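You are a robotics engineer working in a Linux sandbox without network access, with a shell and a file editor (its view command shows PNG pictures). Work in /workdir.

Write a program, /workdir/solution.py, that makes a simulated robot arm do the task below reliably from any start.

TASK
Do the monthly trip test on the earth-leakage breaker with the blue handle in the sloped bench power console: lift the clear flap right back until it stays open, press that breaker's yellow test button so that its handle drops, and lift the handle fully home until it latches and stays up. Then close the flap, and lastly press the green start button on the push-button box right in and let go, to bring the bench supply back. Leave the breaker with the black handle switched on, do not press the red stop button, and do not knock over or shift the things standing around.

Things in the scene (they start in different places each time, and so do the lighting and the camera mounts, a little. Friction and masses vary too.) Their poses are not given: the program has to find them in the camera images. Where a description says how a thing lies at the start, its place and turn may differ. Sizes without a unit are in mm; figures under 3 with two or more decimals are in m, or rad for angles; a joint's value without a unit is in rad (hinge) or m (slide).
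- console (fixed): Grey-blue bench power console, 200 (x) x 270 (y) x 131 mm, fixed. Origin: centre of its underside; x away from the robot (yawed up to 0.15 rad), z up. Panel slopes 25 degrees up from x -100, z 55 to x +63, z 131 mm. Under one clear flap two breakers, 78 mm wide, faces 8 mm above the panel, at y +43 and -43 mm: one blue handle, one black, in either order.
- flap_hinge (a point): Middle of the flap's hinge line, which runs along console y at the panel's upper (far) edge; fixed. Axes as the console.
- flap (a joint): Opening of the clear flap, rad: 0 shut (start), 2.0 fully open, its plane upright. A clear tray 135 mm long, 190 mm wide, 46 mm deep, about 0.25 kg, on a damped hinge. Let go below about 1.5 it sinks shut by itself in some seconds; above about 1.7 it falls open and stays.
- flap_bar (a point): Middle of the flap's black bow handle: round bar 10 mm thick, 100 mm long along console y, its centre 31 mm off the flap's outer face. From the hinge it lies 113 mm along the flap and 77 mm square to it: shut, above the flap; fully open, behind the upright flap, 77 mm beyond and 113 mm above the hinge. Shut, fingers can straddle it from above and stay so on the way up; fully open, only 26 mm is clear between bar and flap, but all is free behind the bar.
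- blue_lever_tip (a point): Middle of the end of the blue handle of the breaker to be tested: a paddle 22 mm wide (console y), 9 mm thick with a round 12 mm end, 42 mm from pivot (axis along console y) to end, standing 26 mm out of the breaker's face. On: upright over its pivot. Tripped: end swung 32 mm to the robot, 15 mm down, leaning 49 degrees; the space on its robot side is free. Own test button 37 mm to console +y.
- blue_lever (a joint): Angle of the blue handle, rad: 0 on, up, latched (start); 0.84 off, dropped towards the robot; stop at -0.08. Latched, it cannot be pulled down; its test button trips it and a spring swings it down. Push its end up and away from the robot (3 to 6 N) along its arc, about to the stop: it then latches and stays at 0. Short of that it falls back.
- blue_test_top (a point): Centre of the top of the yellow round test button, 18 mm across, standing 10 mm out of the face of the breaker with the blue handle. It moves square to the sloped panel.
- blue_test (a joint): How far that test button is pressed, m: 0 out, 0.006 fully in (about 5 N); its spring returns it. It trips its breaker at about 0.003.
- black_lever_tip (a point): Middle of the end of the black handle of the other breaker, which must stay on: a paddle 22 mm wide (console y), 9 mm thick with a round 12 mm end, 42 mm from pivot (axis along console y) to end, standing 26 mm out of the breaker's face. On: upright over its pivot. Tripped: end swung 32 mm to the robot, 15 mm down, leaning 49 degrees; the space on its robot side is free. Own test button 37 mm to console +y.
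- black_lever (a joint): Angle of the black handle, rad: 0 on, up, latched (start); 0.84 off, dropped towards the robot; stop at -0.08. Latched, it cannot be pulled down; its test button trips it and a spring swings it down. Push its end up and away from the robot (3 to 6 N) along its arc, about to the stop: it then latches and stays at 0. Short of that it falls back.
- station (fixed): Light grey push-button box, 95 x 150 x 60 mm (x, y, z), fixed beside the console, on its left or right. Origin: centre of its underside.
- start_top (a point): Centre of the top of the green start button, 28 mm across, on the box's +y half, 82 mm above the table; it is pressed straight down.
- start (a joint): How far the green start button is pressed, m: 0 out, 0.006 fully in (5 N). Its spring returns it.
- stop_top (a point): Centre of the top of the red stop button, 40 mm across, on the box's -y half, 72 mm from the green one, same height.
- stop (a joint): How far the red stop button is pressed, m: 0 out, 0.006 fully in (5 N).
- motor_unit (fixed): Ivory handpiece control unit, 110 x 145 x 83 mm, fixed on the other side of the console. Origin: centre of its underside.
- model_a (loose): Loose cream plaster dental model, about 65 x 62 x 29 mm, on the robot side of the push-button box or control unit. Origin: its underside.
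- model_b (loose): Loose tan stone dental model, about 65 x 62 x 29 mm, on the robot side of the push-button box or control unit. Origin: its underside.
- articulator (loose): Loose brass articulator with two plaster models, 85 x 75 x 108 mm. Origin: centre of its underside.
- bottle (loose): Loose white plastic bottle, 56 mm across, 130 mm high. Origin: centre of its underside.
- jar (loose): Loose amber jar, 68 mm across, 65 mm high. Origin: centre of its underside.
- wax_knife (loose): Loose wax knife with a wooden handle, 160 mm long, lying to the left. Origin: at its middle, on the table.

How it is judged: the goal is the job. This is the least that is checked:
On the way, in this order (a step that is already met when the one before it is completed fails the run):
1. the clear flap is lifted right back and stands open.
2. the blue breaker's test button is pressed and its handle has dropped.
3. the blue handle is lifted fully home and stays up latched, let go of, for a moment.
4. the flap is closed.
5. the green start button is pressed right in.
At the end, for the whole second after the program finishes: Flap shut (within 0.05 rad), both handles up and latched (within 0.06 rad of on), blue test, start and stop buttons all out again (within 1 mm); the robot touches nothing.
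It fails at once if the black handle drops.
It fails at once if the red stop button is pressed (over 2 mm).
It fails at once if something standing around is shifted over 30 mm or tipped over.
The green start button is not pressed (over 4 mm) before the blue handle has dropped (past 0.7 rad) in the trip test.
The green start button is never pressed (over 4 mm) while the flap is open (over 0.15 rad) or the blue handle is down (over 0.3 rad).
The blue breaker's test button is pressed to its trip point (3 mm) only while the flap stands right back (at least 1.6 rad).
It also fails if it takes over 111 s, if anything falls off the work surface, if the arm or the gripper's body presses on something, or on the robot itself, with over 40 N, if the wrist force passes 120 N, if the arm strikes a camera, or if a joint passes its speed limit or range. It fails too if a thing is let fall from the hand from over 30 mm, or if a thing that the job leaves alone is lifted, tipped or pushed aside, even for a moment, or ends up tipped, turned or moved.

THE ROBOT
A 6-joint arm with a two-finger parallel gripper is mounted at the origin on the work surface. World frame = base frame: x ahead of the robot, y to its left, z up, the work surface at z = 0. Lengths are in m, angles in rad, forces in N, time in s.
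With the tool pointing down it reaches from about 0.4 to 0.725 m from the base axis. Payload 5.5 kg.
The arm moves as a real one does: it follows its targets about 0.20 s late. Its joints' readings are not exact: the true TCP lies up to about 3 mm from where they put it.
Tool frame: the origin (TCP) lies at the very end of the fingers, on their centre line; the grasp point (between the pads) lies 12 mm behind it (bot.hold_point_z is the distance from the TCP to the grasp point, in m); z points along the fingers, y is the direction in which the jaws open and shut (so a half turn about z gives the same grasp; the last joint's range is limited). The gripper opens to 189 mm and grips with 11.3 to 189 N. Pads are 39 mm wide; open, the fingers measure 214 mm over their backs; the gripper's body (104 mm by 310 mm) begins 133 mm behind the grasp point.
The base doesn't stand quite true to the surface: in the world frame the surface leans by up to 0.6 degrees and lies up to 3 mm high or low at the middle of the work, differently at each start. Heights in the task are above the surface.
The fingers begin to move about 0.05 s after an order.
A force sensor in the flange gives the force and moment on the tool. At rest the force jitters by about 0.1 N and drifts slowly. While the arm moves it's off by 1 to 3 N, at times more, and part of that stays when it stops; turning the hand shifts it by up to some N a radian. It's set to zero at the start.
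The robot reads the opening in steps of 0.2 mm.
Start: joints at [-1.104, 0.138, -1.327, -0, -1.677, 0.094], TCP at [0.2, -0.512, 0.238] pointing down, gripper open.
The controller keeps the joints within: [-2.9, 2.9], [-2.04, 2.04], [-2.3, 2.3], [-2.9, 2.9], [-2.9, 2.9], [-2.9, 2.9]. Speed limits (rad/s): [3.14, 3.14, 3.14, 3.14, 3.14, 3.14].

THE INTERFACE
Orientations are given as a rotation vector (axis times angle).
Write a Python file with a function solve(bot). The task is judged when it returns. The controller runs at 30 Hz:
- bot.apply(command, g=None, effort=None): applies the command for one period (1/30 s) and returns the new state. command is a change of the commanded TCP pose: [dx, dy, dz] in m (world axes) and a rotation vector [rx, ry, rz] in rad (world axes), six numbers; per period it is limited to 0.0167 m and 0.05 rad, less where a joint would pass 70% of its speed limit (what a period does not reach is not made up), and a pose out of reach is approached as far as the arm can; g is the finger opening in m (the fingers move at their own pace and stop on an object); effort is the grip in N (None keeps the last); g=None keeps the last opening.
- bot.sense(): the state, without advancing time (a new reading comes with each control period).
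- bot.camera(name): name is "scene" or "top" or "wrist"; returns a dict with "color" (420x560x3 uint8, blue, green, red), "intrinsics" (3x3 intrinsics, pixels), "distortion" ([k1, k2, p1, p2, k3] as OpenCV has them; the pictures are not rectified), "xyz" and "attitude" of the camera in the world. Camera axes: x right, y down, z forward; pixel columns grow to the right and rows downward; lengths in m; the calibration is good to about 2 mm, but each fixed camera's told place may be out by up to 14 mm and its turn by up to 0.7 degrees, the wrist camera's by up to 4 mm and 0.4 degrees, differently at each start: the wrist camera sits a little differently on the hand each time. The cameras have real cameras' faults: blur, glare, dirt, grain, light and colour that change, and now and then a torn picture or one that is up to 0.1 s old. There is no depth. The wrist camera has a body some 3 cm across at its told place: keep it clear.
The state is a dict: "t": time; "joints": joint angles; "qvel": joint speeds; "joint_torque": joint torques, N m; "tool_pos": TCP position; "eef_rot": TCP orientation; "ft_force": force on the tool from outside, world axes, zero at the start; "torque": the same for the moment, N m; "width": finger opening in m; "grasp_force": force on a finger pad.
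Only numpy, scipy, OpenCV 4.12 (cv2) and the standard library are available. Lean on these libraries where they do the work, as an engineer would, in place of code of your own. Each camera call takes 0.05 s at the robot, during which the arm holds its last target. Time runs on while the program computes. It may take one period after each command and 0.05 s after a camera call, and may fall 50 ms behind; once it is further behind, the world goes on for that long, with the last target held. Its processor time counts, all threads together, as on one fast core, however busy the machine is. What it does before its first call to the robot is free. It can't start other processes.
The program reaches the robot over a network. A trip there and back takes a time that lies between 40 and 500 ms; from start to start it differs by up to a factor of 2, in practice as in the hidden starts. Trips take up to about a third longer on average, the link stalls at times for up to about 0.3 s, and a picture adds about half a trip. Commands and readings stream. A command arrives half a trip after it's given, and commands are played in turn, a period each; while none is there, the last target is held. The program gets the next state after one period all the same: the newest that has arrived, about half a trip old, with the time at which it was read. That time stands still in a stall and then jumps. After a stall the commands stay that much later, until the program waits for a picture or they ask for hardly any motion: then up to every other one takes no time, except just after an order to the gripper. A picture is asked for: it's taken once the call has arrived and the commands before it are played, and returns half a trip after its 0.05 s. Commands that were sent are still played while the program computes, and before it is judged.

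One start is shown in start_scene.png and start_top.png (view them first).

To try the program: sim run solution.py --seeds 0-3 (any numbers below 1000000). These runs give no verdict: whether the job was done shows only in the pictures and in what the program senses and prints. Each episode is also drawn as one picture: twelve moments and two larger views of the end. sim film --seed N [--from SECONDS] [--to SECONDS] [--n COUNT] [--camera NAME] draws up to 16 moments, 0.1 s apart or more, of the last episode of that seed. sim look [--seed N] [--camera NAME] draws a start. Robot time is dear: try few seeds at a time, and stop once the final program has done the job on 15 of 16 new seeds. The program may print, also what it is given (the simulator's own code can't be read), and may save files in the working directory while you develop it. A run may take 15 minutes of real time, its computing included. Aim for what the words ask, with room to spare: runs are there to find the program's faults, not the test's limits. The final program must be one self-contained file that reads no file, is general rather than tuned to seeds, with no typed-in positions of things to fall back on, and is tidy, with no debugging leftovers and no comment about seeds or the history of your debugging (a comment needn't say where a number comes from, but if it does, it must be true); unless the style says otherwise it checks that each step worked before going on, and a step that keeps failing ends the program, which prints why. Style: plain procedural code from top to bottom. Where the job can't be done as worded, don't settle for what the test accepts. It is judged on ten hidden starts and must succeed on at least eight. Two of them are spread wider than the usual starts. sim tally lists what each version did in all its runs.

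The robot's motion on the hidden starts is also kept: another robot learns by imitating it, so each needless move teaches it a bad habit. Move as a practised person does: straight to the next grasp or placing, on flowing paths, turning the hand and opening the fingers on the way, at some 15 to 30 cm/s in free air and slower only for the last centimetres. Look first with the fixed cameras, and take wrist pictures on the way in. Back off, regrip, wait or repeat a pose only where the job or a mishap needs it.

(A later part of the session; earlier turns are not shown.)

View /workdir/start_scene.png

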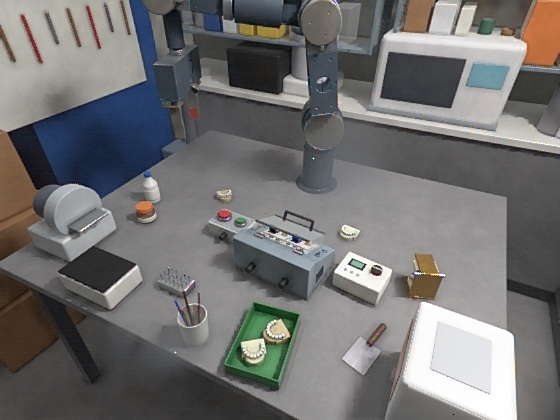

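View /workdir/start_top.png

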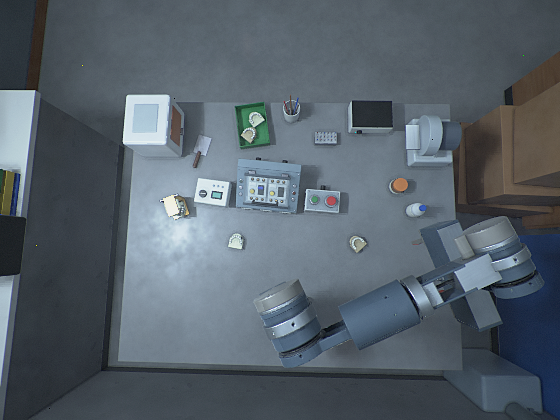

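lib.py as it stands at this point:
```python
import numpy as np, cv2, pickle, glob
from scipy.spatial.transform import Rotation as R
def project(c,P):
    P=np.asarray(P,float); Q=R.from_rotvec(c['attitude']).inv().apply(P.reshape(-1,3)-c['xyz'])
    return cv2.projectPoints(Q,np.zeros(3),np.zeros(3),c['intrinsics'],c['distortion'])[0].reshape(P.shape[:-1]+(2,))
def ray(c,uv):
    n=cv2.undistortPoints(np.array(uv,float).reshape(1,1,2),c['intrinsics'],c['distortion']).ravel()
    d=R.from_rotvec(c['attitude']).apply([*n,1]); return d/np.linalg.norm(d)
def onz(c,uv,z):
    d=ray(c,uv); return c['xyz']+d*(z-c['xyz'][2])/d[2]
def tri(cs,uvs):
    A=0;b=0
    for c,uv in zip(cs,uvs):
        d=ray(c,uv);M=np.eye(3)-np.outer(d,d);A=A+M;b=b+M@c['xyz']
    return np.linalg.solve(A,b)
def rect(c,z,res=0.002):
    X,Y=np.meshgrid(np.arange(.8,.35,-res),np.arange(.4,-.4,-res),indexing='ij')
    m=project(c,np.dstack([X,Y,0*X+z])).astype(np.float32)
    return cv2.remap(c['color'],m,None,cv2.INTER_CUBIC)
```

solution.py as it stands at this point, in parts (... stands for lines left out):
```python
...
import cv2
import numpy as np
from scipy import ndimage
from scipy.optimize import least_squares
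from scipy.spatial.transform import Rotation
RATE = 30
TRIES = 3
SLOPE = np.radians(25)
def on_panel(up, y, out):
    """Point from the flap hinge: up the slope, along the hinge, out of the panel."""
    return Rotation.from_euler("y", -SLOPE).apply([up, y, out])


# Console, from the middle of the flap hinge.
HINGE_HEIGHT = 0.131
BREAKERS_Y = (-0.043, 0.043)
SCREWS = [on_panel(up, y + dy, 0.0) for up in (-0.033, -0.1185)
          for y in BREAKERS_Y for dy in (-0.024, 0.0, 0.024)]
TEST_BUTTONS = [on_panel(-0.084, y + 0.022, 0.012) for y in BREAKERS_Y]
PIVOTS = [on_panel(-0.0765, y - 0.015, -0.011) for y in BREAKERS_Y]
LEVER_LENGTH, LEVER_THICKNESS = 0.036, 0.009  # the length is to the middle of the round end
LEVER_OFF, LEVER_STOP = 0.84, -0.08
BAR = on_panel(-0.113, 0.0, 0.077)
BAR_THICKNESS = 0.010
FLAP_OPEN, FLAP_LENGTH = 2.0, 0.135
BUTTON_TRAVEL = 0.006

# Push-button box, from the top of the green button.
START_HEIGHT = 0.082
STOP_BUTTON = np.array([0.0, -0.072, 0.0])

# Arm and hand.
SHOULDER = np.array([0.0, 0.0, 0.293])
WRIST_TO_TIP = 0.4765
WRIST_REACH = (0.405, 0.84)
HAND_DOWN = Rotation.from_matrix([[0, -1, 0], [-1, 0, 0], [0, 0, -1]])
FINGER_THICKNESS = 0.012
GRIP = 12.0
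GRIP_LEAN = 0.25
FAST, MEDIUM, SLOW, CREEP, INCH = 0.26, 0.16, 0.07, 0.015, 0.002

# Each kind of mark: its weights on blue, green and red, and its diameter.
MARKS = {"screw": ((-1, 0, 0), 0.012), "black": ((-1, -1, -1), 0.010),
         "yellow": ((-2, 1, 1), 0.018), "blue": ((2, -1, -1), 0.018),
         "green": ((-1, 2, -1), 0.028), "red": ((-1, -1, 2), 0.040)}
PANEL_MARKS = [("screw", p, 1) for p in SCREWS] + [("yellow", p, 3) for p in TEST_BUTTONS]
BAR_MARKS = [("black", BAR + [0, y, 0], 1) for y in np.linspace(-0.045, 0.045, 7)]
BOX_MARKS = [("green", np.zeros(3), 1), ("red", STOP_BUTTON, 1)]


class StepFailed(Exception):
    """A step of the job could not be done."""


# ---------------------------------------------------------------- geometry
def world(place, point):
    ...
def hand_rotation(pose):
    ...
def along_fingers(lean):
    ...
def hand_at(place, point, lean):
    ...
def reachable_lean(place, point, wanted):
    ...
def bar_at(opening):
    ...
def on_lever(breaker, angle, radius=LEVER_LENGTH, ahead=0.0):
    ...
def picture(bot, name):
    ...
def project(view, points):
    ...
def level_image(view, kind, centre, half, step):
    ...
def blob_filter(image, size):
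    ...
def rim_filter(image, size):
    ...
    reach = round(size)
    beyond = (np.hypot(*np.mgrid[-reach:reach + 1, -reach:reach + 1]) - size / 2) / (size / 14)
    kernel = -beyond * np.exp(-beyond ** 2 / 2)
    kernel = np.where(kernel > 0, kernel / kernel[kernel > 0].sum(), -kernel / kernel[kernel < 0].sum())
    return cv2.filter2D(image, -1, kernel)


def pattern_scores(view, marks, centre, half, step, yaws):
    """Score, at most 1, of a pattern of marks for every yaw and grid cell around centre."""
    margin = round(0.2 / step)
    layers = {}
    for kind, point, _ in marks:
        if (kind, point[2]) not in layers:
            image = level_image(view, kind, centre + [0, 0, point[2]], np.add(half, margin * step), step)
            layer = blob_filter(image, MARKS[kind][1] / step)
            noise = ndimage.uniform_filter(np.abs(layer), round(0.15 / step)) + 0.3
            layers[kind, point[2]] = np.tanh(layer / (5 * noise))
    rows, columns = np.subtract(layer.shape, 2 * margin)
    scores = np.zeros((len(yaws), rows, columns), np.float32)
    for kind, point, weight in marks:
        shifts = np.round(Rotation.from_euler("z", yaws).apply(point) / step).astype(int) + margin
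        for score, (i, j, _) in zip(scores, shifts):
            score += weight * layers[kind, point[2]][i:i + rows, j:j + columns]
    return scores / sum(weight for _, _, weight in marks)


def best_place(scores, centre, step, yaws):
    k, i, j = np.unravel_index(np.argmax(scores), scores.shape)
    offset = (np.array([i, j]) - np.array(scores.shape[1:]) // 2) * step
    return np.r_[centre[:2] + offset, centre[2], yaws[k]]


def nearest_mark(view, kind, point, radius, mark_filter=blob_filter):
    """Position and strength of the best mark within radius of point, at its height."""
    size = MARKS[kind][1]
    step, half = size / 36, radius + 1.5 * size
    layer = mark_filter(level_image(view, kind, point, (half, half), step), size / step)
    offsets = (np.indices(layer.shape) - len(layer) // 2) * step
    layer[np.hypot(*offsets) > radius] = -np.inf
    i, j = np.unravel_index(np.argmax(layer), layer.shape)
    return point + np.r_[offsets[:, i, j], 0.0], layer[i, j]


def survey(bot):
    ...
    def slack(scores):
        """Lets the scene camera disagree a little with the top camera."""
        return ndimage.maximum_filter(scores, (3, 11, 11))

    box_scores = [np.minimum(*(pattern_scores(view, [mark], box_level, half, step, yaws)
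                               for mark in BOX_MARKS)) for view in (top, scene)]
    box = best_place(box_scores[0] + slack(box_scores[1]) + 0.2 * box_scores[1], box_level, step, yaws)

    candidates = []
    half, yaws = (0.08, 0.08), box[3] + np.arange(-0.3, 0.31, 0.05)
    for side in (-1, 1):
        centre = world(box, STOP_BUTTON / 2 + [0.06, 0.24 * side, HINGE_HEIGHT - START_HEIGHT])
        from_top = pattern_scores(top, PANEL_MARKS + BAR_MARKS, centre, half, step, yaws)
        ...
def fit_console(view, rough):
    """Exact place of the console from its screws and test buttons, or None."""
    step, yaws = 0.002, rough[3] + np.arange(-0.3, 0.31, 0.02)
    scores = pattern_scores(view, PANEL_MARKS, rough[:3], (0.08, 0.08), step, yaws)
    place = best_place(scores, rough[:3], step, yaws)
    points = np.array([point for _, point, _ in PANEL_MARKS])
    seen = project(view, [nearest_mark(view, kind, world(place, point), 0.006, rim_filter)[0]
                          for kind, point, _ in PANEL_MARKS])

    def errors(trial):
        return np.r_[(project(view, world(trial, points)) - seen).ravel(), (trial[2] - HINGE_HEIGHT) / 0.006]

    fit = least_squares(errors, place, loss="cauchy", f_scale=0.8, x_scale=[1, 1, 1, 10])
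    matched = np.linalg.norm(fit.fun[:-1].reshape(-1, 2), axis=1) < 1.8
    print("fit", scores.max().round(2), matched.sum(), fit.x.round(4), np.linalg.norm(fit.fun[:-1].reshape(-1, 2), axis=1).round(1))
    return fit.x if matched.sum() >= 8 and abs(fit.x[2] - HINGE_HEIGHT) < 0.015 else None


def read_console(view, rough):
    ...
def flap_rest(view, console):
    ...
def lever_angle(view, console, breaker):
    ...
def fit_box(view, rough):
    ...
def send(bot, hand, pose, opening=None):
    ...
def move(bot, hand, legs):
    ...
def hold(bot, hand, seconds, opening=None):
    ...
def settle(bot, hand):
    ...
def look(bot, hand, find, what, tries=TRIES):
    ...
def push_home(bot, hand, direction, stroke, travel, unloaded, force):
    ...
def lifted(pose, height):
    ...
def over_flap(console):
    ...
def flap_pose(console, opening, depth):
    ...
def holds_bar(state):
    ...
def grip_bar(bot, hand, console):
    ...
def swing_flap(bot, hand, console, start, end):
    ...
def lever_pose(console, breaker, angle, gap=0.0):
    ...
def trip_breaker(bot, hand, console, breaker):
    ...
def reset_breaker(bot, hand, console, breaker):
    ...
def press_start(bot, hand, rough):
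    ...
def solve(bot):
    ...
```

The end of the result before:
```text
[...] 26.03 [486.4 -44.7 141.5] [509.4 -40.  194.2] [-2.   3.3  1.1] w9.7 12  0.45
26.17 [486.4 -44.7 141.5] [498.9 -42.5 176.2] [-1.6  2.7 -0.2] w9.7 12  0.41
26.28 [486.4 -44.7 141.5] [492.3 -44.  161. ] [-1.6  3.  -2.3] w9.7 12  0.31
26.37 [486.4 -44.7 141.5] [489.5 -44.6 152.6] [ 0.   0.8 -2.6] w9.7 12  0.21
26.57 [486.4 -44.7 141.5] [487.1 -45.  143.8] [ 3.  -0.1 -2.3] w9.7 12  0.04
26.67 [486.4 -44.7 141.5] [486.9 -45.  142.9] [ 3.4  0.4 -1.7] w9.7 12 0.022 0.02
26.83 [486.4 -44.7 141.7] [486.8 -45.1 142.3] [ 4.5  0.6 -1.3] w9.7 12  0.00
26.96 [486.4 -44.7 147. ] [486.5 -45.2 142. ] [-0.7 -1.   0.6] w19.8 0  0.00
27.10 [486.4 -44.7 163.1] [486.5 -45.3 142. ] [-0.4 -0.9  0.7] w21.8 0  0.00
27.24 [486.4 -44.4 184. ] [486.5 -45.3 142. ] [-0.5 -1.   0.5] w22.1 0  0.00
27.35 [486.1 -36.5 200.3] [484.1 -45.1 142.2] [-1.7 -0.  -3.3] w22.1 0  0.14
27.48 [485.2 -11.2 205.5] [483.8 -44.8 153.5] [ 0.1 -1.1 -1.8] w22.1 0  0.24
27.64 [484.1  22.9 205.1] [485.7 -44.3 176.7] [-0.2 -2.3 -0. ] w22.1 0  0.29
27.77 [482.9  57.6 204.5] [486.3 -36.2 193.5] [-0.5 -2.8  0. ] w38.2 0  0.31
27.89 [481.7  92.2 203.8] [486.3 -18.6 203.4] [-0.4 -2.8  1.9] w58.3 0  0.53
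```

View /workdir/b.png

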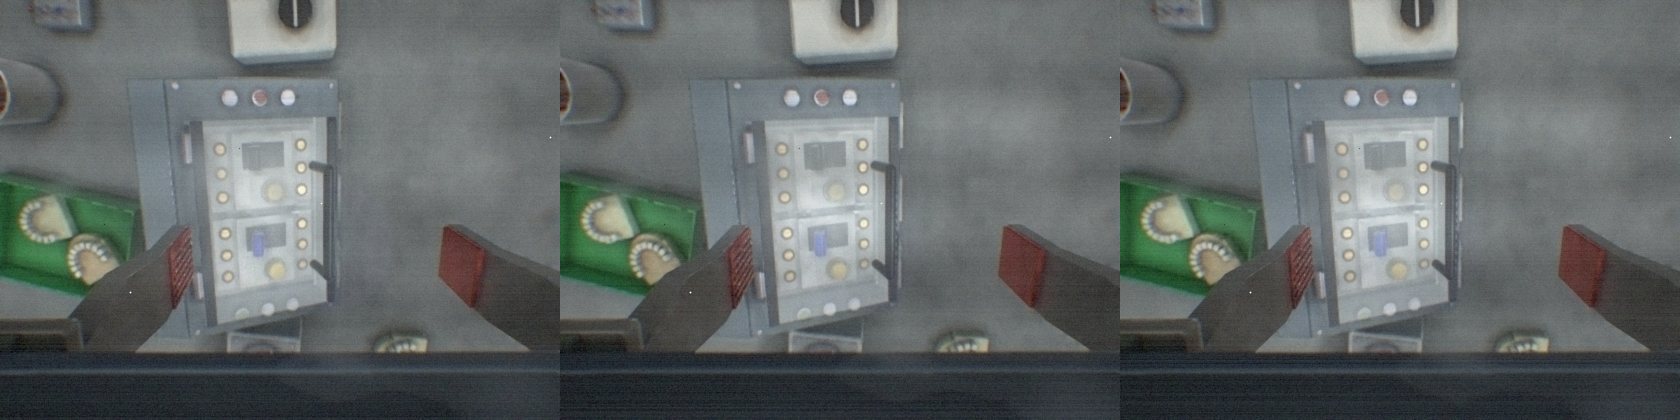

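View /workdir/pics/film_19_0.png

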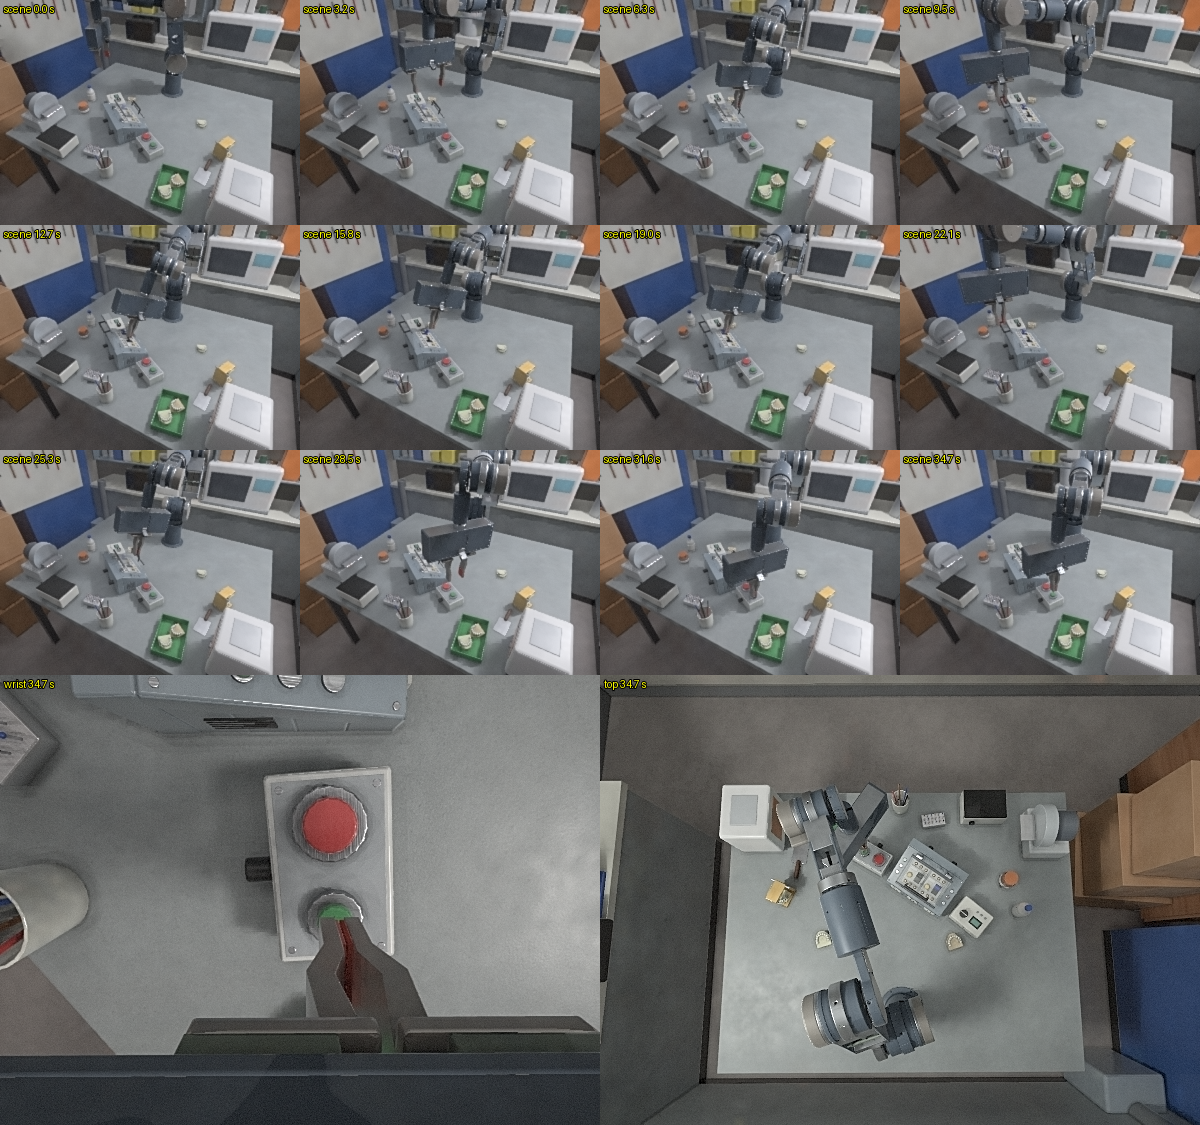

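```bash
cd /workdir; mkdir -p lk; cat solution.py > look.py; cat >> look.py <<'E'

def solve(bot):
    import pickle,time
    class B:
        pics={}
        def camera(s,n):
            s.pics[n]=bot.camera(n); return s.pics[n]
    b=B()
    state = bot.sense()
    yaw = (Rotation.from_rotvec(state["eef_rot"]) * HAND_DOWN.inv()).as_rotvec()[2]
    hand = np.r_[state["tool_pos"], yaw, 0.0]
    rough, box = survey(b)
    move(bot, hand, [(hand_at(rough, BAR + [0.015, -0.005, 0.085], 0.08), FAST, 0.17)])
    hold(bot, hand, 0.5)
    b.camera('wrist'); f='lk/%d_%d.pkl'%(time.time()*1000%1e8,rough[1]*1e3%1000); print(f,rough.round(3),box.round(3))
    pickle.dump((b.pics,rough,box),open(f,'wb'))
E
sim run look.py --seeds 6-25 | grep -E "^seed .*:|lk/|survey"; python3 -c "
from lib import *
L=[pickle.load(open(f,'rb')) for f in sorted(glob.glob('lk/*'))]
I=[cv2.resize(l[0]['wrist']['color'][90:330,160:360],None,fx=1.7,fy=1.7,interpolation=cv2.INTER_CUBIC) for l in L]
cv2.imwrite('a.png',np.vstack([np.hstack(I[i*5:i*5+5]) for i in range(4)]))
_,p=pickle.load(open('d/p1.pkl','rb'));W=[x[1] for x in p if x[0]=='wrist']
for q in [((46,125),(71,152),(127,54)),((48,170),(99,182),(155,86))][:1]:
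  pass
for a,b,c in [((38,145),(77,152),(127,54)),((59,115),(89,120),(145,12)),((55,170),(103,181),(158,88))]: print(tri([W[3],W[4],W[5]],[a,b,c]))
"
```

View /workdir/a.png

```text
seed 6: ran (5.89 s)
    survey [np.float32(1.7196779), np.float32(0.66985625)] 0.9702642 0.7448417
    lk/16968282_71.pkl [0.618 0.071 0.131 0.2  ] [0.508 0.34  0.082 0.05 ]
seed 7: ran (5.69 s)
    survey [np.float32(1.9996531), np.float32(0.74275964)] 0.958 0.9566215
    lk/16972072_957.pkl [ 0.65  -0.042  0.131 -0.25 ] [ 0.648  0.248  0.082 -0.25 ]
seed 8: ran (5.93 s)
    survey [np.float32(1.8489174), np.float32(0.661991)] 0.98422754 0.9720809
    lk/16972923_960.pkl [ 0.596 -0.04   0.131  0.05 ] [0.492 0.24  0.082 0.   ]
seed 9: ran (5.87 s)
    survey [np.float32(2.181005), np.float32(0.87008995)] 0.9766363 0.9706007
    lk/16972083_5.pkl [0.662 0.005 0.131 0.   ] [ 0.604  0.296  0.082 -0.05 ]
seed 10: ran (5.57 s, 0.12 s of it while the program computed)
    survey [np.float32(2.0597212), np.float32(0.6406432)] 0.98329073 0.95491785
    lk/16981033_961.pkl [ 0.592 -0.038  0.131 -0.1  ] [ 0.556  0.252  0.082 -0.2  ]
seed 11: ran (5.48 s)
    survey [np.float32(1.8461006), np.float32(0.8328634)] 0.9638824 0.93070656
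    lk/16984919_907.pkl [ 0.556 -0.093  0.131 -0.1  ] [ 0.508  0.176  0.082 -0.1  ]
seed 12: ran (6.34 s, 0.06 s of it while the program computed)
    survey [np.float32(2.0155313), np.float32(0.54572296)] 0.98109186 0.96511936
    lk/16991091_119.pkl [0.578 0.119 0.131 0.05 ] [0.476 0.384 0.082 0.05 ]
seed 13: ran (5.6 s)
    survey [np.float32(1.9944743), np.float32(0.76357657)] 0.94969136 0.9440009
    lk/16991166_48.pkl [0.621 0.048 0.131 0.25 ] [0.476 0.304 0.082 0.15 ]
seed 14: ran (5.35 s)
    survey [np.float32(0.59500587), np.float32(1.8712896)] 0.9778641 0.93948156
    lk/17000991_990.pkl [ 0.578 -0.009  0.131  0.15 ] [ 0.552 -0.204  0.082  0.05 ]
seed 15: ran (6.36 s, 0.07 s of it while the program computed)
    survey [np.float32(1.8835244), np.float32(0.5416926)] 0.975651 0.9526915
    lk/17004294_173.pkl [0.606 0.173 0.131 0.   ] [ 0.556  0.436  0.082 -0.05 ]
seed 16: ran (5.72 s)
    survey [np.float32(1.2914072), np.float32(0.5864589)] 0.95913345 0.91998047
    lk/17008928_68.pkl [0.595 0.068 0.131 0.45 ] [0.424 0.3   0.082 0.55 ]
seed 17: ran (5.38 s)
    survey [np.float32(1.2711567), np.float32(0.691258)] 0.98310876 0.9632142
    lk/17009759_932.pkl [ 0.556 -0.068  0.131  0.   ] [0.512 0.212 0.082 0.   ]
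seed 18: ran (6.17 s)
    survey [np.float32(1.3527023), np.float32(0.87865305)] 0.97606874 0.94550073
    lk/17018630_16.pkl [0.616 0.016 0.131 0.   ] [0.568 0.3   0.082 0.   ]
seed 19: ran (6.0 s)
    survey [np.float32(0.57995415), np.float32(2.034677)] 0.97569746 0.8970943
    lk/17022888_949.pkl [ 0.614 -0.051  0.131 -0.25 ] [ 0.484 -0.228  0.082 -0.3  ]
seed 20: ran (5.64 s)
    survey [np.float32(2.0046422), np.float32(0.59432924)] 0.9788001 0.9454493
    lk/17026935_962.pkl [ 0.551 -0.038  0.131  0.3  ] [0.388 0.2   0.082 0.3  ]
seed 21: ran (6.46 s)
    survey [np.float32(0.7201902), np.float32(1.9275863)] 0.98194325 0.9396067
    lk/17029066_124.pkl [0.6   0.124 0.131 0.1  ] [ 0.528 -0.08   0.082  0.   ]
seed 22: ran (5.19 s)
    survey [np.float32(0.8867142), np.float32(2.0235014)] 0.9781156 0.8788501
    lk/17035575_867.pkl [ 0.582 -0.133  0.131 -0.35 ] [ 0.424 -0.288  0.082 -0.35 ]
seed 23: ran (5.9 s)
    survey [np.float32(2.0018024), np.float32(0.5057714)] 0.9763142 0.94570285
    lk/17038798_119.pkl [ 0.544  0.119  0.131 -0.05 ] [ 0.492  0.4    0.082 -0.1  ]
seed 24: ran (5.77 s)
    survey [np.float32(1.6016334), np.float32(0.71598196)] 0.98408127 0.9603957
    lk/17043156_952.pkl [ 0.62  -0.048  0.131  0.15 ] [0.496 0.212 0.082 0.   ]
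seed 25: ran (4.78 s)
    survey [np.float32(1.7848604), np.float32(0.65348816)] 0.9706198 0.9559722
    lk/17045140_822.pkl [ 0.518 -0.178  0.131 -0.15 ] [ 0.5    0.096  0.082 -0.15 ]
seed 6 drawn, picture: /workdir/pics/film_39_6.png
seed 7 drawn, picture: /workdir/pics/film_39_7.png
seed 8 drawn, picture: /workdir/pics/film_39_8.png
seed 9 drawn, picture: /workdir/pics/film_39_9.png
seed 10 drawn, picture: /workdir/pics/film_39_10.png
seed 11 drawn, picture: /workdir/pics/film_39_11.png
seed 12 drawn, picture: /workdir/pics/film_39_12.png
seed 13 drawn, picture: /workdir/pics/film_39_13.png
seed 14 drawn, picture: /workdir/pics/film_39_14.png
seed 15 drawn, picture: /workdir/pics/film_39_15.png
seed 16 drawn, picture: /workdir/pics/film_39_16.png
seed 17 drawn, picture: /workdir/pics/film_39_17.png
seed 18 drawn, picture: /workdir/pics/film_39_18.png
seed 19 drawn, picture: /workdir/pics/film_39_19.png
seed 20 drawn, picture: /workdir/pics/film_39_20.png
seed 21 drawn, picture: /workdir/pics/film_39_21.png
seed 22 drawn, picture: /workdir/pics/film_39_22.png
seed 23 drawn, picture: /workdir/pics/film_39_23.png
seed 24 drawn, picture: /workdir/pics/film_39_24.png
seed 25 drawn, picture: /workdir/pics/film_39_25.png
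[0.91115706 0.00830176 0.15308582]
[ 0.90898264 -0.02718779  0.12871328]
[0.88318176 0.03396505 0.15216121]
```

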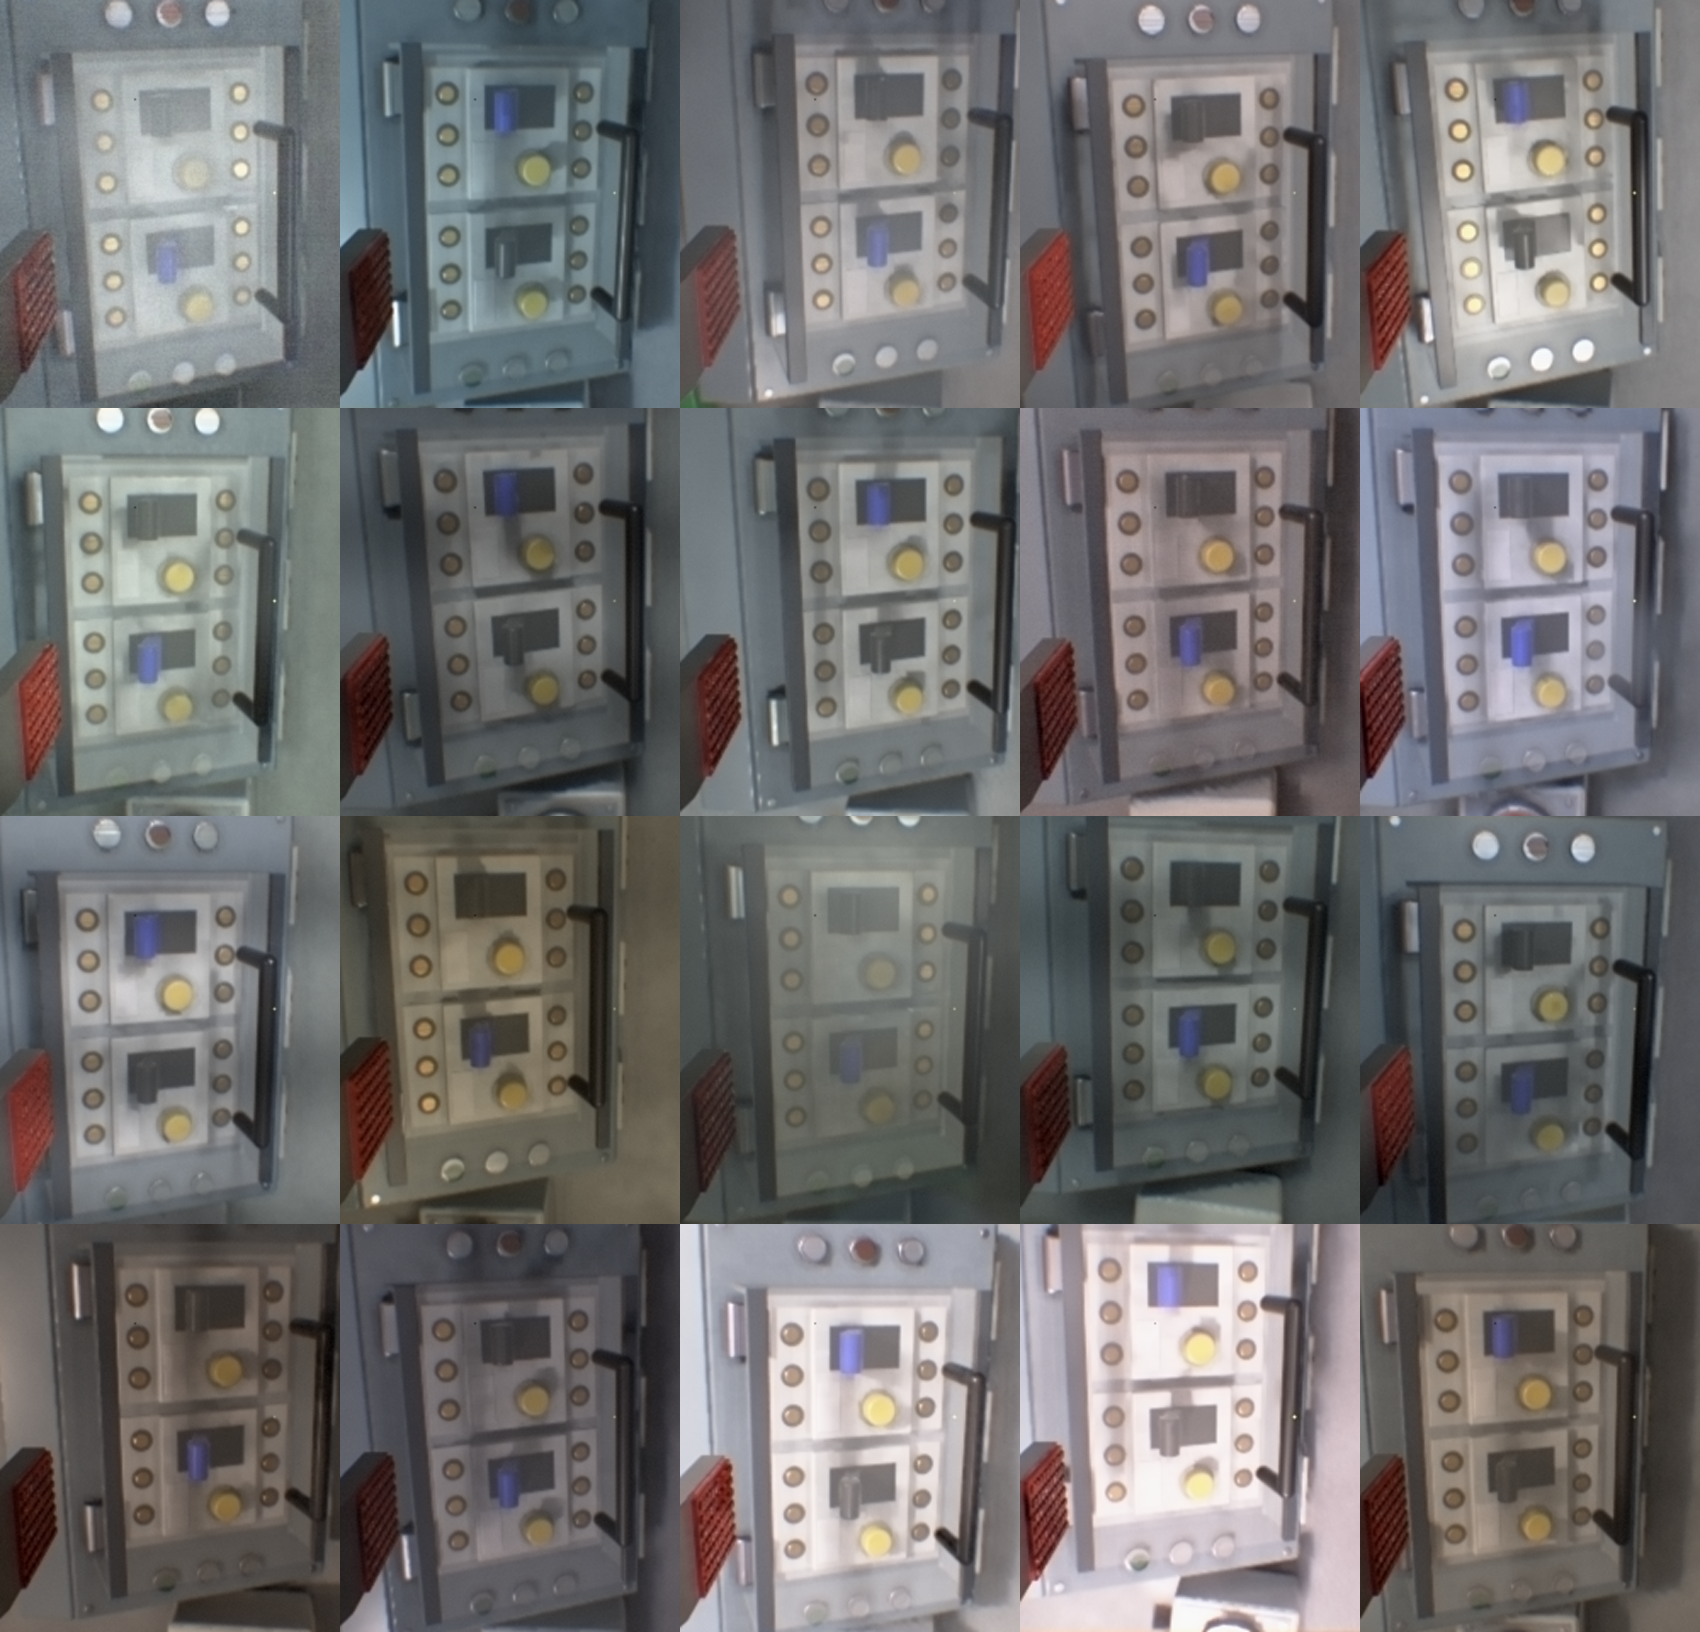

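```bash
cd /workdir; python3 - <<'E'
s=open('solution.py').read()
s=s.replace('''MARKS = {"screw": ((-1, 0, 0), 0.012), "black": ((-1, -1, -1), 0.010),
''','''MARKS = {"screw": ((-1.5, -1, -0.5), 0.012), "black": ((-1, -1, -1), 0.010), "slot": ((-1, -1, -1), 0.030),
''')
s=s.replace('''PANEL_MARKS = [("screw", p, 1) for p in SCREWS] + [("yellow", p, 3) for p in TEST_BUTTONS]
BAR_MARKS = [("black", BAR + [0, y, 0], 1) for y in np.linspace(-0.045, 0.045, 7)]
BOX_MARKS = [("green", np.zeros(3), 1), ("red", STOP_BUTTON, 1)]
''','''
# Patterns: lists of (kind of mark, point, weight).
ROUND_MARKS = [("screw", p, 1) for p in SCREWS] + [("yellow", p, 4) for p in TEST_BUTTONS]
BAR_MARKS = [("black", BAR + [0, y, 0], 1) for y in np.linspace(-0.045, 0.045, 7)]
CONSOLE_MARKS = ROUND_MARKS + BAR_MARKS + [("slot", p, 3) for p in SLOTS]
BOX_MARKS = [("green", np.zeros(3), 1), ("red", STOP_BUTTON, 1)]
''')
s=s.replace('''PIVOTS =''','''SLOTS = [on_panel(-0.0765, y - 0.015, 0.002) for y in BREAKERS_Y]
PIVOTS =''')
s=s.replace('''def pattern_scores''','''def mark_response(image, kind, step):
    """How much each cell of a level image looks like the middle of a mark."""
    size = MARKS[kind][1] / step
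    if kind == "screw" and size > 5:
        # Seen from near, a screw sits in a dark well, and its head may glint.
        return rim_filter(image, size) + np.maximum(rim_filter(-image, 0.68 * size), 0.0)
    return rim_filter(image, size) if kind == "yellow" and size > 20 else blob_filter(image, size)


def pattern_scores''')
s=s.replace("blob_filter(image, MARKS[kind][1] / step)\n            noise","mark_response(image, kind, step)\n            noise")
s=s.replace(", mark_filter=blob_filter","").replace("mark_filter(level_image(view, kind, point, (half, half), step), size / step)","mark_response(level_image(view, kind, point, (half, half), step), kind, step)").replace(", 0.006, rim_filter)",", 0.006)")
s=s.replace("PANEL_MARKS + BAR_MARKS","CONSOLE_MARKS").replace("pattern_scores(view, PANEL_MARKS, rough[:3], (0.08, 0.08)","pattern_scores(view, CONSOLE_MARKS, rough[:3], (0.06, 0.06)").replace("PANEL_MARKS","ROUND_MARKS")
s=s.replace("step, yaws = 0.002, rough[3] + np.arange(-0.3, 0.31, 0.02)","step, yaws = 0.0015, rough[3] + np.arange(-0.24, 0.25, 0.02)")
s=s.replace("margin = round(0.2 / step)","margin = round(0.15 / step)")
open('solution.py','w').write(s)
E
cat > t4.py <<'E'
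from lib import *
import solution as S,time,io,contextlib,copy
np.set_printoptions(precision=4,suppress=True,linewidth=200)
class B:
    def __init__(s,d): s.d=d
    def camera(s,n): return s.d[n]
rng=np.random.default_rng(0)
def deg(d,n,k,blur=1.,noise=4):
    d=copy.deepcopy(d);im=d[n]['color'].astype(float);im=cv2.GaussianBlur(im,(0,0),blur)*k+(1-k)*230+rng.normal(0,noise,im.shape);d[n]['color']=im.clip(0,255).astype(np.uint8);return d
def q(f,*a):
    with contextlib.redirect_stdout(io.StringIO()): return f(*a)
for f in sorted(glob.glob('lk/*')):
    d,r,b=pickle.load(open(f,'rb'));print(f)
    r2,b2=S.survey(B(d));t=time.process_time();o=S.read_console(S.picture(B(d),'wrist'),r2);t=time.process_time()-t
    out=['%.2f'%t,(o[0]-r2).round(3)]
    for n,k in (('top',.1),('top',0),('scene',0)):
        r3,b3=q(S.survey,B(deg(d,n,k,.7,2)));out.append('%s %.0f %.2f %.0f'%(n,np.linalg.norm((r3-o[0])[:2])*1e3,r3[3]-o[0][3],np.linalg.norm((b3-b2)[:2])*1e3))
    o2=q(S.read_console,S.picture(B(deg(d,'wrist',.5,1.2,4)),'wrist'),r2);out.append(None if o2 is None else (o2[0]-o[0],o2[1]==o[1]))
    print('   ',*out)
E
python3 t4.py | sed 's/np.float32//g'
```

```text
lk/16968282_71.pkl
survey [(1.6968733), (0.59002113)] 0.9702642 0.7448417
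fit 0.73 14 [0.6152 0.0771 0.1352 0.2249] [0.1 0.3 0.3 0.1 0.2 0.3 0.1 0.3 0.1 0.5 0.6 0.5 1.1 0.9]
blue [(1.5947361), (28.572865)]
    0.42 [-0.002  0.006  0.004  0.025] top 6 -0.02 4 top 22 -0.02 20 scene 5 -0.02 8 (array([ 0.    ,  0.0002, -0.0001,  0.0018]), True)
lk/16972072_957.pkl
survey [(1.9986985), (0.6779722)] 0.958 0.9566215
fit 0.73 14 [ 0.6503 -0.0419  0.1336 -0.2719] [0.  0.3 0.2 0.1 0.1 0.2 0.1 0.2 0.3 0.2 0.2 0.3 1.  1. ]
blue [(39.28837), (1.4940796)]
    0.41 [ 0.     0.     0.003 -0.022] top 1 0.02 0 top 18 -0.03 9 scene 2 0.02 4 (array([ 0.0001,  0.0004, -0.0011,  0.0051]), True)
lk/16972083_5.pkl
survey [(2.1430287), (0.84939665)] 0.9766363 0.9706007
fit 0.8 14 [0.6445 0.0014 0.1298 0.0032] [0.3 0.4 0.5 0.2 0.4 0.4 0.4 0.4 0.4 0.1 0.4 0.3 0.6 0.7]
blue [(3.157501), (31.033724)]
    0.43 [-0.018 -0.004 -0.001  0.003] top 17 -0.00 4 top 19 -0.05 4 scene 20 -0.00 0 (array([ 0.0003,  0.0004, -0.0018,  0.0015]), True)
lk/16972923_960.pkl
survey [(1.8575982), (0.6234961)] 0.98422754 0.9720809
fit 0.82 14 [ 0.589  -0.0313  0.1312  0.0679] [0.4 0.3 0.3 0.2 0.1 0.4 0.3 0.4 0.4 0.4 0.5 0.5 0.8 0.9]
blue [(3.15632), (45.39844)]
    0.39 [-0.007  0.009  0.     0.018] top 9 0.03 4 top 36 -0.12 14 scene 7 0.03 0 (array([ 0.0001, -0.0001,  0.0011, -0.0009]), True)
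lk/16981033_961.pkl
survey [(2.0009804), (0.61925066)] 0.98329073 0.95491785
fit 0.77 14 [ 0.595  -0.038   0.1296 -0.0585] [0.2 0.3 0.4 0.4 0.5 0.1 0.2 0.3 0.3 0.3 0.3 0.3 1.  0.7]
blue [(47.77688), (4.4366603)]
    0.34 [ 0.003  0.    -0.001  0.041] top 3 -0.04 4 top 23 0.01 6 scene 5 0.01 11 (array([ 0.0001, -0.0001, -0.0003, -0.0007]), True)
lk/16984919_907.pkl
survey [(1.779279), (0.8434449)] 0.9638824 0.93070656
fit 0.8 14 [ 0.5683 -0.0918  0.1263 -0.117 ] [0.3 0.2 0.2 0.1 0.1 0.2 0.2 0.3 0.2 0.1 0.2 0.1 0.7 0.7]
blue [(2.2028008), (47.331852)]
    0.34 [ 0.012  0.001 -0.005 -0.017] top 8 0.02 4 top 16 0.02 13 scene 11 0.02 13 (array([0.0001, 0.    , 0.0007, 0.0003]), True)
lk/16991091_119.pkl
survey [(1.9914305), (0.5928974)] 0.98109186 0.96511936
fit 0.81 14 [0.5753 0.1098 0.1334 0.0862] [0.2 0.2 0.3 0.1 0.2 0.1 0.3 0.4 0.2 0.3 0.1 0.1 0.7 0.8]
blue [(31.957968), (2.1481175)]
    0.60 [-0.002 -0.01   0.002  0.036] top 10 -0.04 0 top 38 -0.04 13 scene 10 -0.04 6 (array([ 0.0002,  0.0002, -0.0003, -0.0002]), True)
lk/16991166_48.pkl
survey [(2.030691), (0.58346754)] 0.94969136 0.9440009
fit 0.8 14 [0.6029 0.0384 0.1322 0.2599] [0.5 0.3 0.2 0.1 0.3 0.3 0.3 0.2 0.4 0.4 0.3 0.2 1.  0.7]
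blue [(48.46042), (4.017161)]
    0.64 [-0.018 -0.01   0.001  0.01 ] top 19 -0.01 0 top 38 -0.01 17 scene 23 -0.01 0 (array([-0.0001,  0.    , -0.0006,  0.0012]), True)
lk/17000991_990.pkl
survey [(0.5898081), (1.8700002)] 0.9778641 0.93948156
fit 0.78 13 [ 0.5777 -0.0187  0.1312  0.1607] [0.3 0.2 0.3 0.2 0.  0.1 0.5 0.4 0.3 0.3 0.3 0.3 1.1 1.9]
blue [(2.5682774), (47.336403)]
    0.37 [-0.    -0.009  0.     0.011] top 16 0.04 6 top 88 0.04 4 scene 11 -0.01 12 (array([-0.    ,  0.    , -0.0005, -0.0011]), True)
lk/17004294_173.pkl
survey [(1.9354368), (0.5691536)] 0.975651 0.9526915
fit 0.78 14 [ 0.6092  0.1633  0.1335 -0.0026] [0.2 0.3 0.3 0.1 0.1 0.1 0.3 0.2 0.2 0.3 0.4 0.4 1.3 1.1]
blue [(-0.81495285), (56.791862)]
    0.48 [ 0.003 -0.01   0.002 -0.003] top 11 0.00 4 top 515 -0.05 14 scene 11 0.00 0 (array([ 0.0002,  0.0002, -0.001 , -0.0002]), True)
lk/17008928_68.pkl
survey [(1.2822951), (0.5883854)] 0.95913345 0.91998047
fit 0.81 14 [0.6028 0.0793 0.1346 0.4362] [0.4 0.2 0.1 0.2 0.  0.2 0.3 0.3 0.5 0.5 0.2 0.3 1.  1.1]
blue [(46.351254), (2.568129)]
    0.46 [ 0.007  0.011  0.004 -0.014] top 14 0.01 4 top 38 -0.04 43 scene 14 0.01 6 (array([ 0.0002,  0.0001, -0.0002, -0.0034]), True)
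lk/17009759_932.pkl
survey [(1.2728599), (0.6415281)] 0.98310876 0.9632142
fit 0.79 14 [ 0.5718 -0.0806  0.1337  0.011 ] [0.2 0.2 0.1 0.1 0.2 0.  0.3 0.1 0.2 0.2 0.3 0.3 0.9 0.5]
blue [(6.8378353), (33.012432)]
    0.39 [ 0.016 -0.013  0.003  0.011] top 21 -0.01 6 top 24 0.04 29 scene 23 -0.01 9 (array([ 0.0003, -0.    , -0.0006, -0.0008]), True)
lk/17018630_16.pkl
survey [(1.2246554), (0.8770653)] 0.97606874 0.94550073
fit 0.76 14 [ 0.6124  0.0095  0.1361 -0.0071] [0.2 0.1 0.2 0.3 0.4 0.3 0.4 0.3 0.3 0.3 0.2 0.5 0.6 0.7]
blue [(3.4142046), (15.091252)]
    0.44 [-0.004 -0.006  0.005 -0.007] top 27 -0.04 0 top 34 0.01 6 scene 8 0.01 9 (array([ 0.0001, -0.    ,  0.0002, -0.005 ]), True)
lk/17022888_949.pkl
survey [(0.5376736), (2.0630827)] 0.97569746 0.8970943
fit 0.8 14 [ 0.6053 -0.0724  0.1307 -0.2788] [0.2 0.2 0.1 0.1 0.  0.1 0.1 0.3 0.3 0.2 0.2 0.2 1.1 1.1]
blue [(0.9174126), (37.94027)]
    0.38 [-0.008 -0.022 -0.    -0.029] top 23 0.03 6 top 31 0.03 45 scene 23 0.03 11 (array([ 0.0002,  0.0004, -0.0012, -0.0005]), True)
lk/17026935_962.pkl
survey [(1.903543), (0.5270388)] 0.9788001 0.9454493
fit 0.81 14 [ 0.5497 -0.0245  0.1328  0.2733] [0.2 0.3 0.3 0.1 0.2 0.2 0.3 0.1 0.2 0.4 0.2 0.2 1.  0.4]
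blue [(0.30361223), (25.267334)]
    0.47 [-0.001  0.013  0.002 -0.027] top 12 0.03 4 top 116 -0.52 26 scene 14 0.03 13 (array([ 0.    ,  0.    , -0.0003,  0.0019]), True)
lk/17029066_124.pkl
survey [(0.61360633), (1.9248211)] 0.98194325 0.9396067
fit 0.76 14 [0.5828 0.1111 0.1325 0.107 ] [0.6 0.4 0.3 0.4 0.2 0.3 0.7 0.7 0.6 0.8 0.4 0.4 1.4 1.2]
blue [(2.8879414), (38.086933)]
    0.39 [-0.017 -0.013  0.002  0.007] top 21 -0.01 4 top 17 -0.06 6 scene 22 -0.01 6 (array([-0.    ,  0.0001, -0.0005,  0.0023]), True)
lk/17035575_867.pkl
survey [(0.9145173), (2.0424294)] 0.9781156 0.8788501
fit 0.75 14 [ 0.5867 -0.124   0.1282 -0.3177] [0.5 0.3 0.6 0.2 0.3 0.3 0.5 0.3 0.5 0.2 0.3 0.2 0.6 0.8]
blue [(0.94966125), (33.731182)]
    0.40 [ 0.004  0.009 -0.003  0.032] top 8 -0.03 6 top 52 -0.03 13 scene 4 0.02 0 (array([ 0.0005,  0.0003, -0.0023, -0.0003]), True)
lk/17038798_119.pkl
survey [(2.0111625), (0.5204201)] 0.9763142 0.94570285
fit 0.79 14 [ 0.5428  0.1292  0.1359 -0.0727] [0.3 0.2 0.2 0.2 0.1 0.1 0.4 0.5 0.2 0.3 0.4 0.2 1.1 1.6]
blue [(63.160866), (5.5763826)]
    0.45 [-0.001  0.01   0.005 -0.023] top 12 -0.03 8 top 15 -0.08 14 scene 13 -0.03 8 (array([-0.0001,  0.0004, -0.0023, -0.0003]), True)
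lk/17043156_952.pkl
survey [(1.6055785), (0.6723498)] 0.98408127 0.9603957
fit 0.79 14 [ 0.634  -0.0712  0.1304  0.1352] [0.1 0.1 0.2 0.2 0.3 0.3 0.3 0.2 0.1 0.2 0.  0.1 1.3 1.4]
blue [(60.941765), (2.1319466)]
    0.54 [ 0.014 -0.023 -0.001 -0.015] top 27 0.01 0 top 398 -0.24 23 scene 44 -0.44 8 (array([ 0.    , -0.    , -0.0008,  0.0011]), True)
lk/17045140_822.pkl
survey [(1.7944292), (0.6666918)] 0.9706198 0.9559722
fit 0.81 14 [ 0.5315 -0.1767  0.1318 -0.1513] [0.4 0.3 0.2 0.4 0.1 0.3 0.6 0.5 0.3 0.4 0.4 0.2 1.  1.2]
blue [(44.251213), (5.8686333)]
    0.44 [ 0.013  0.001  0.001 -0.001] top 14 0.00 4 top 13 -0.05 12 scene 14 0.00 6 (array([ 0.    ,  0.0001, -0.0005,  0.0003]), True)
```

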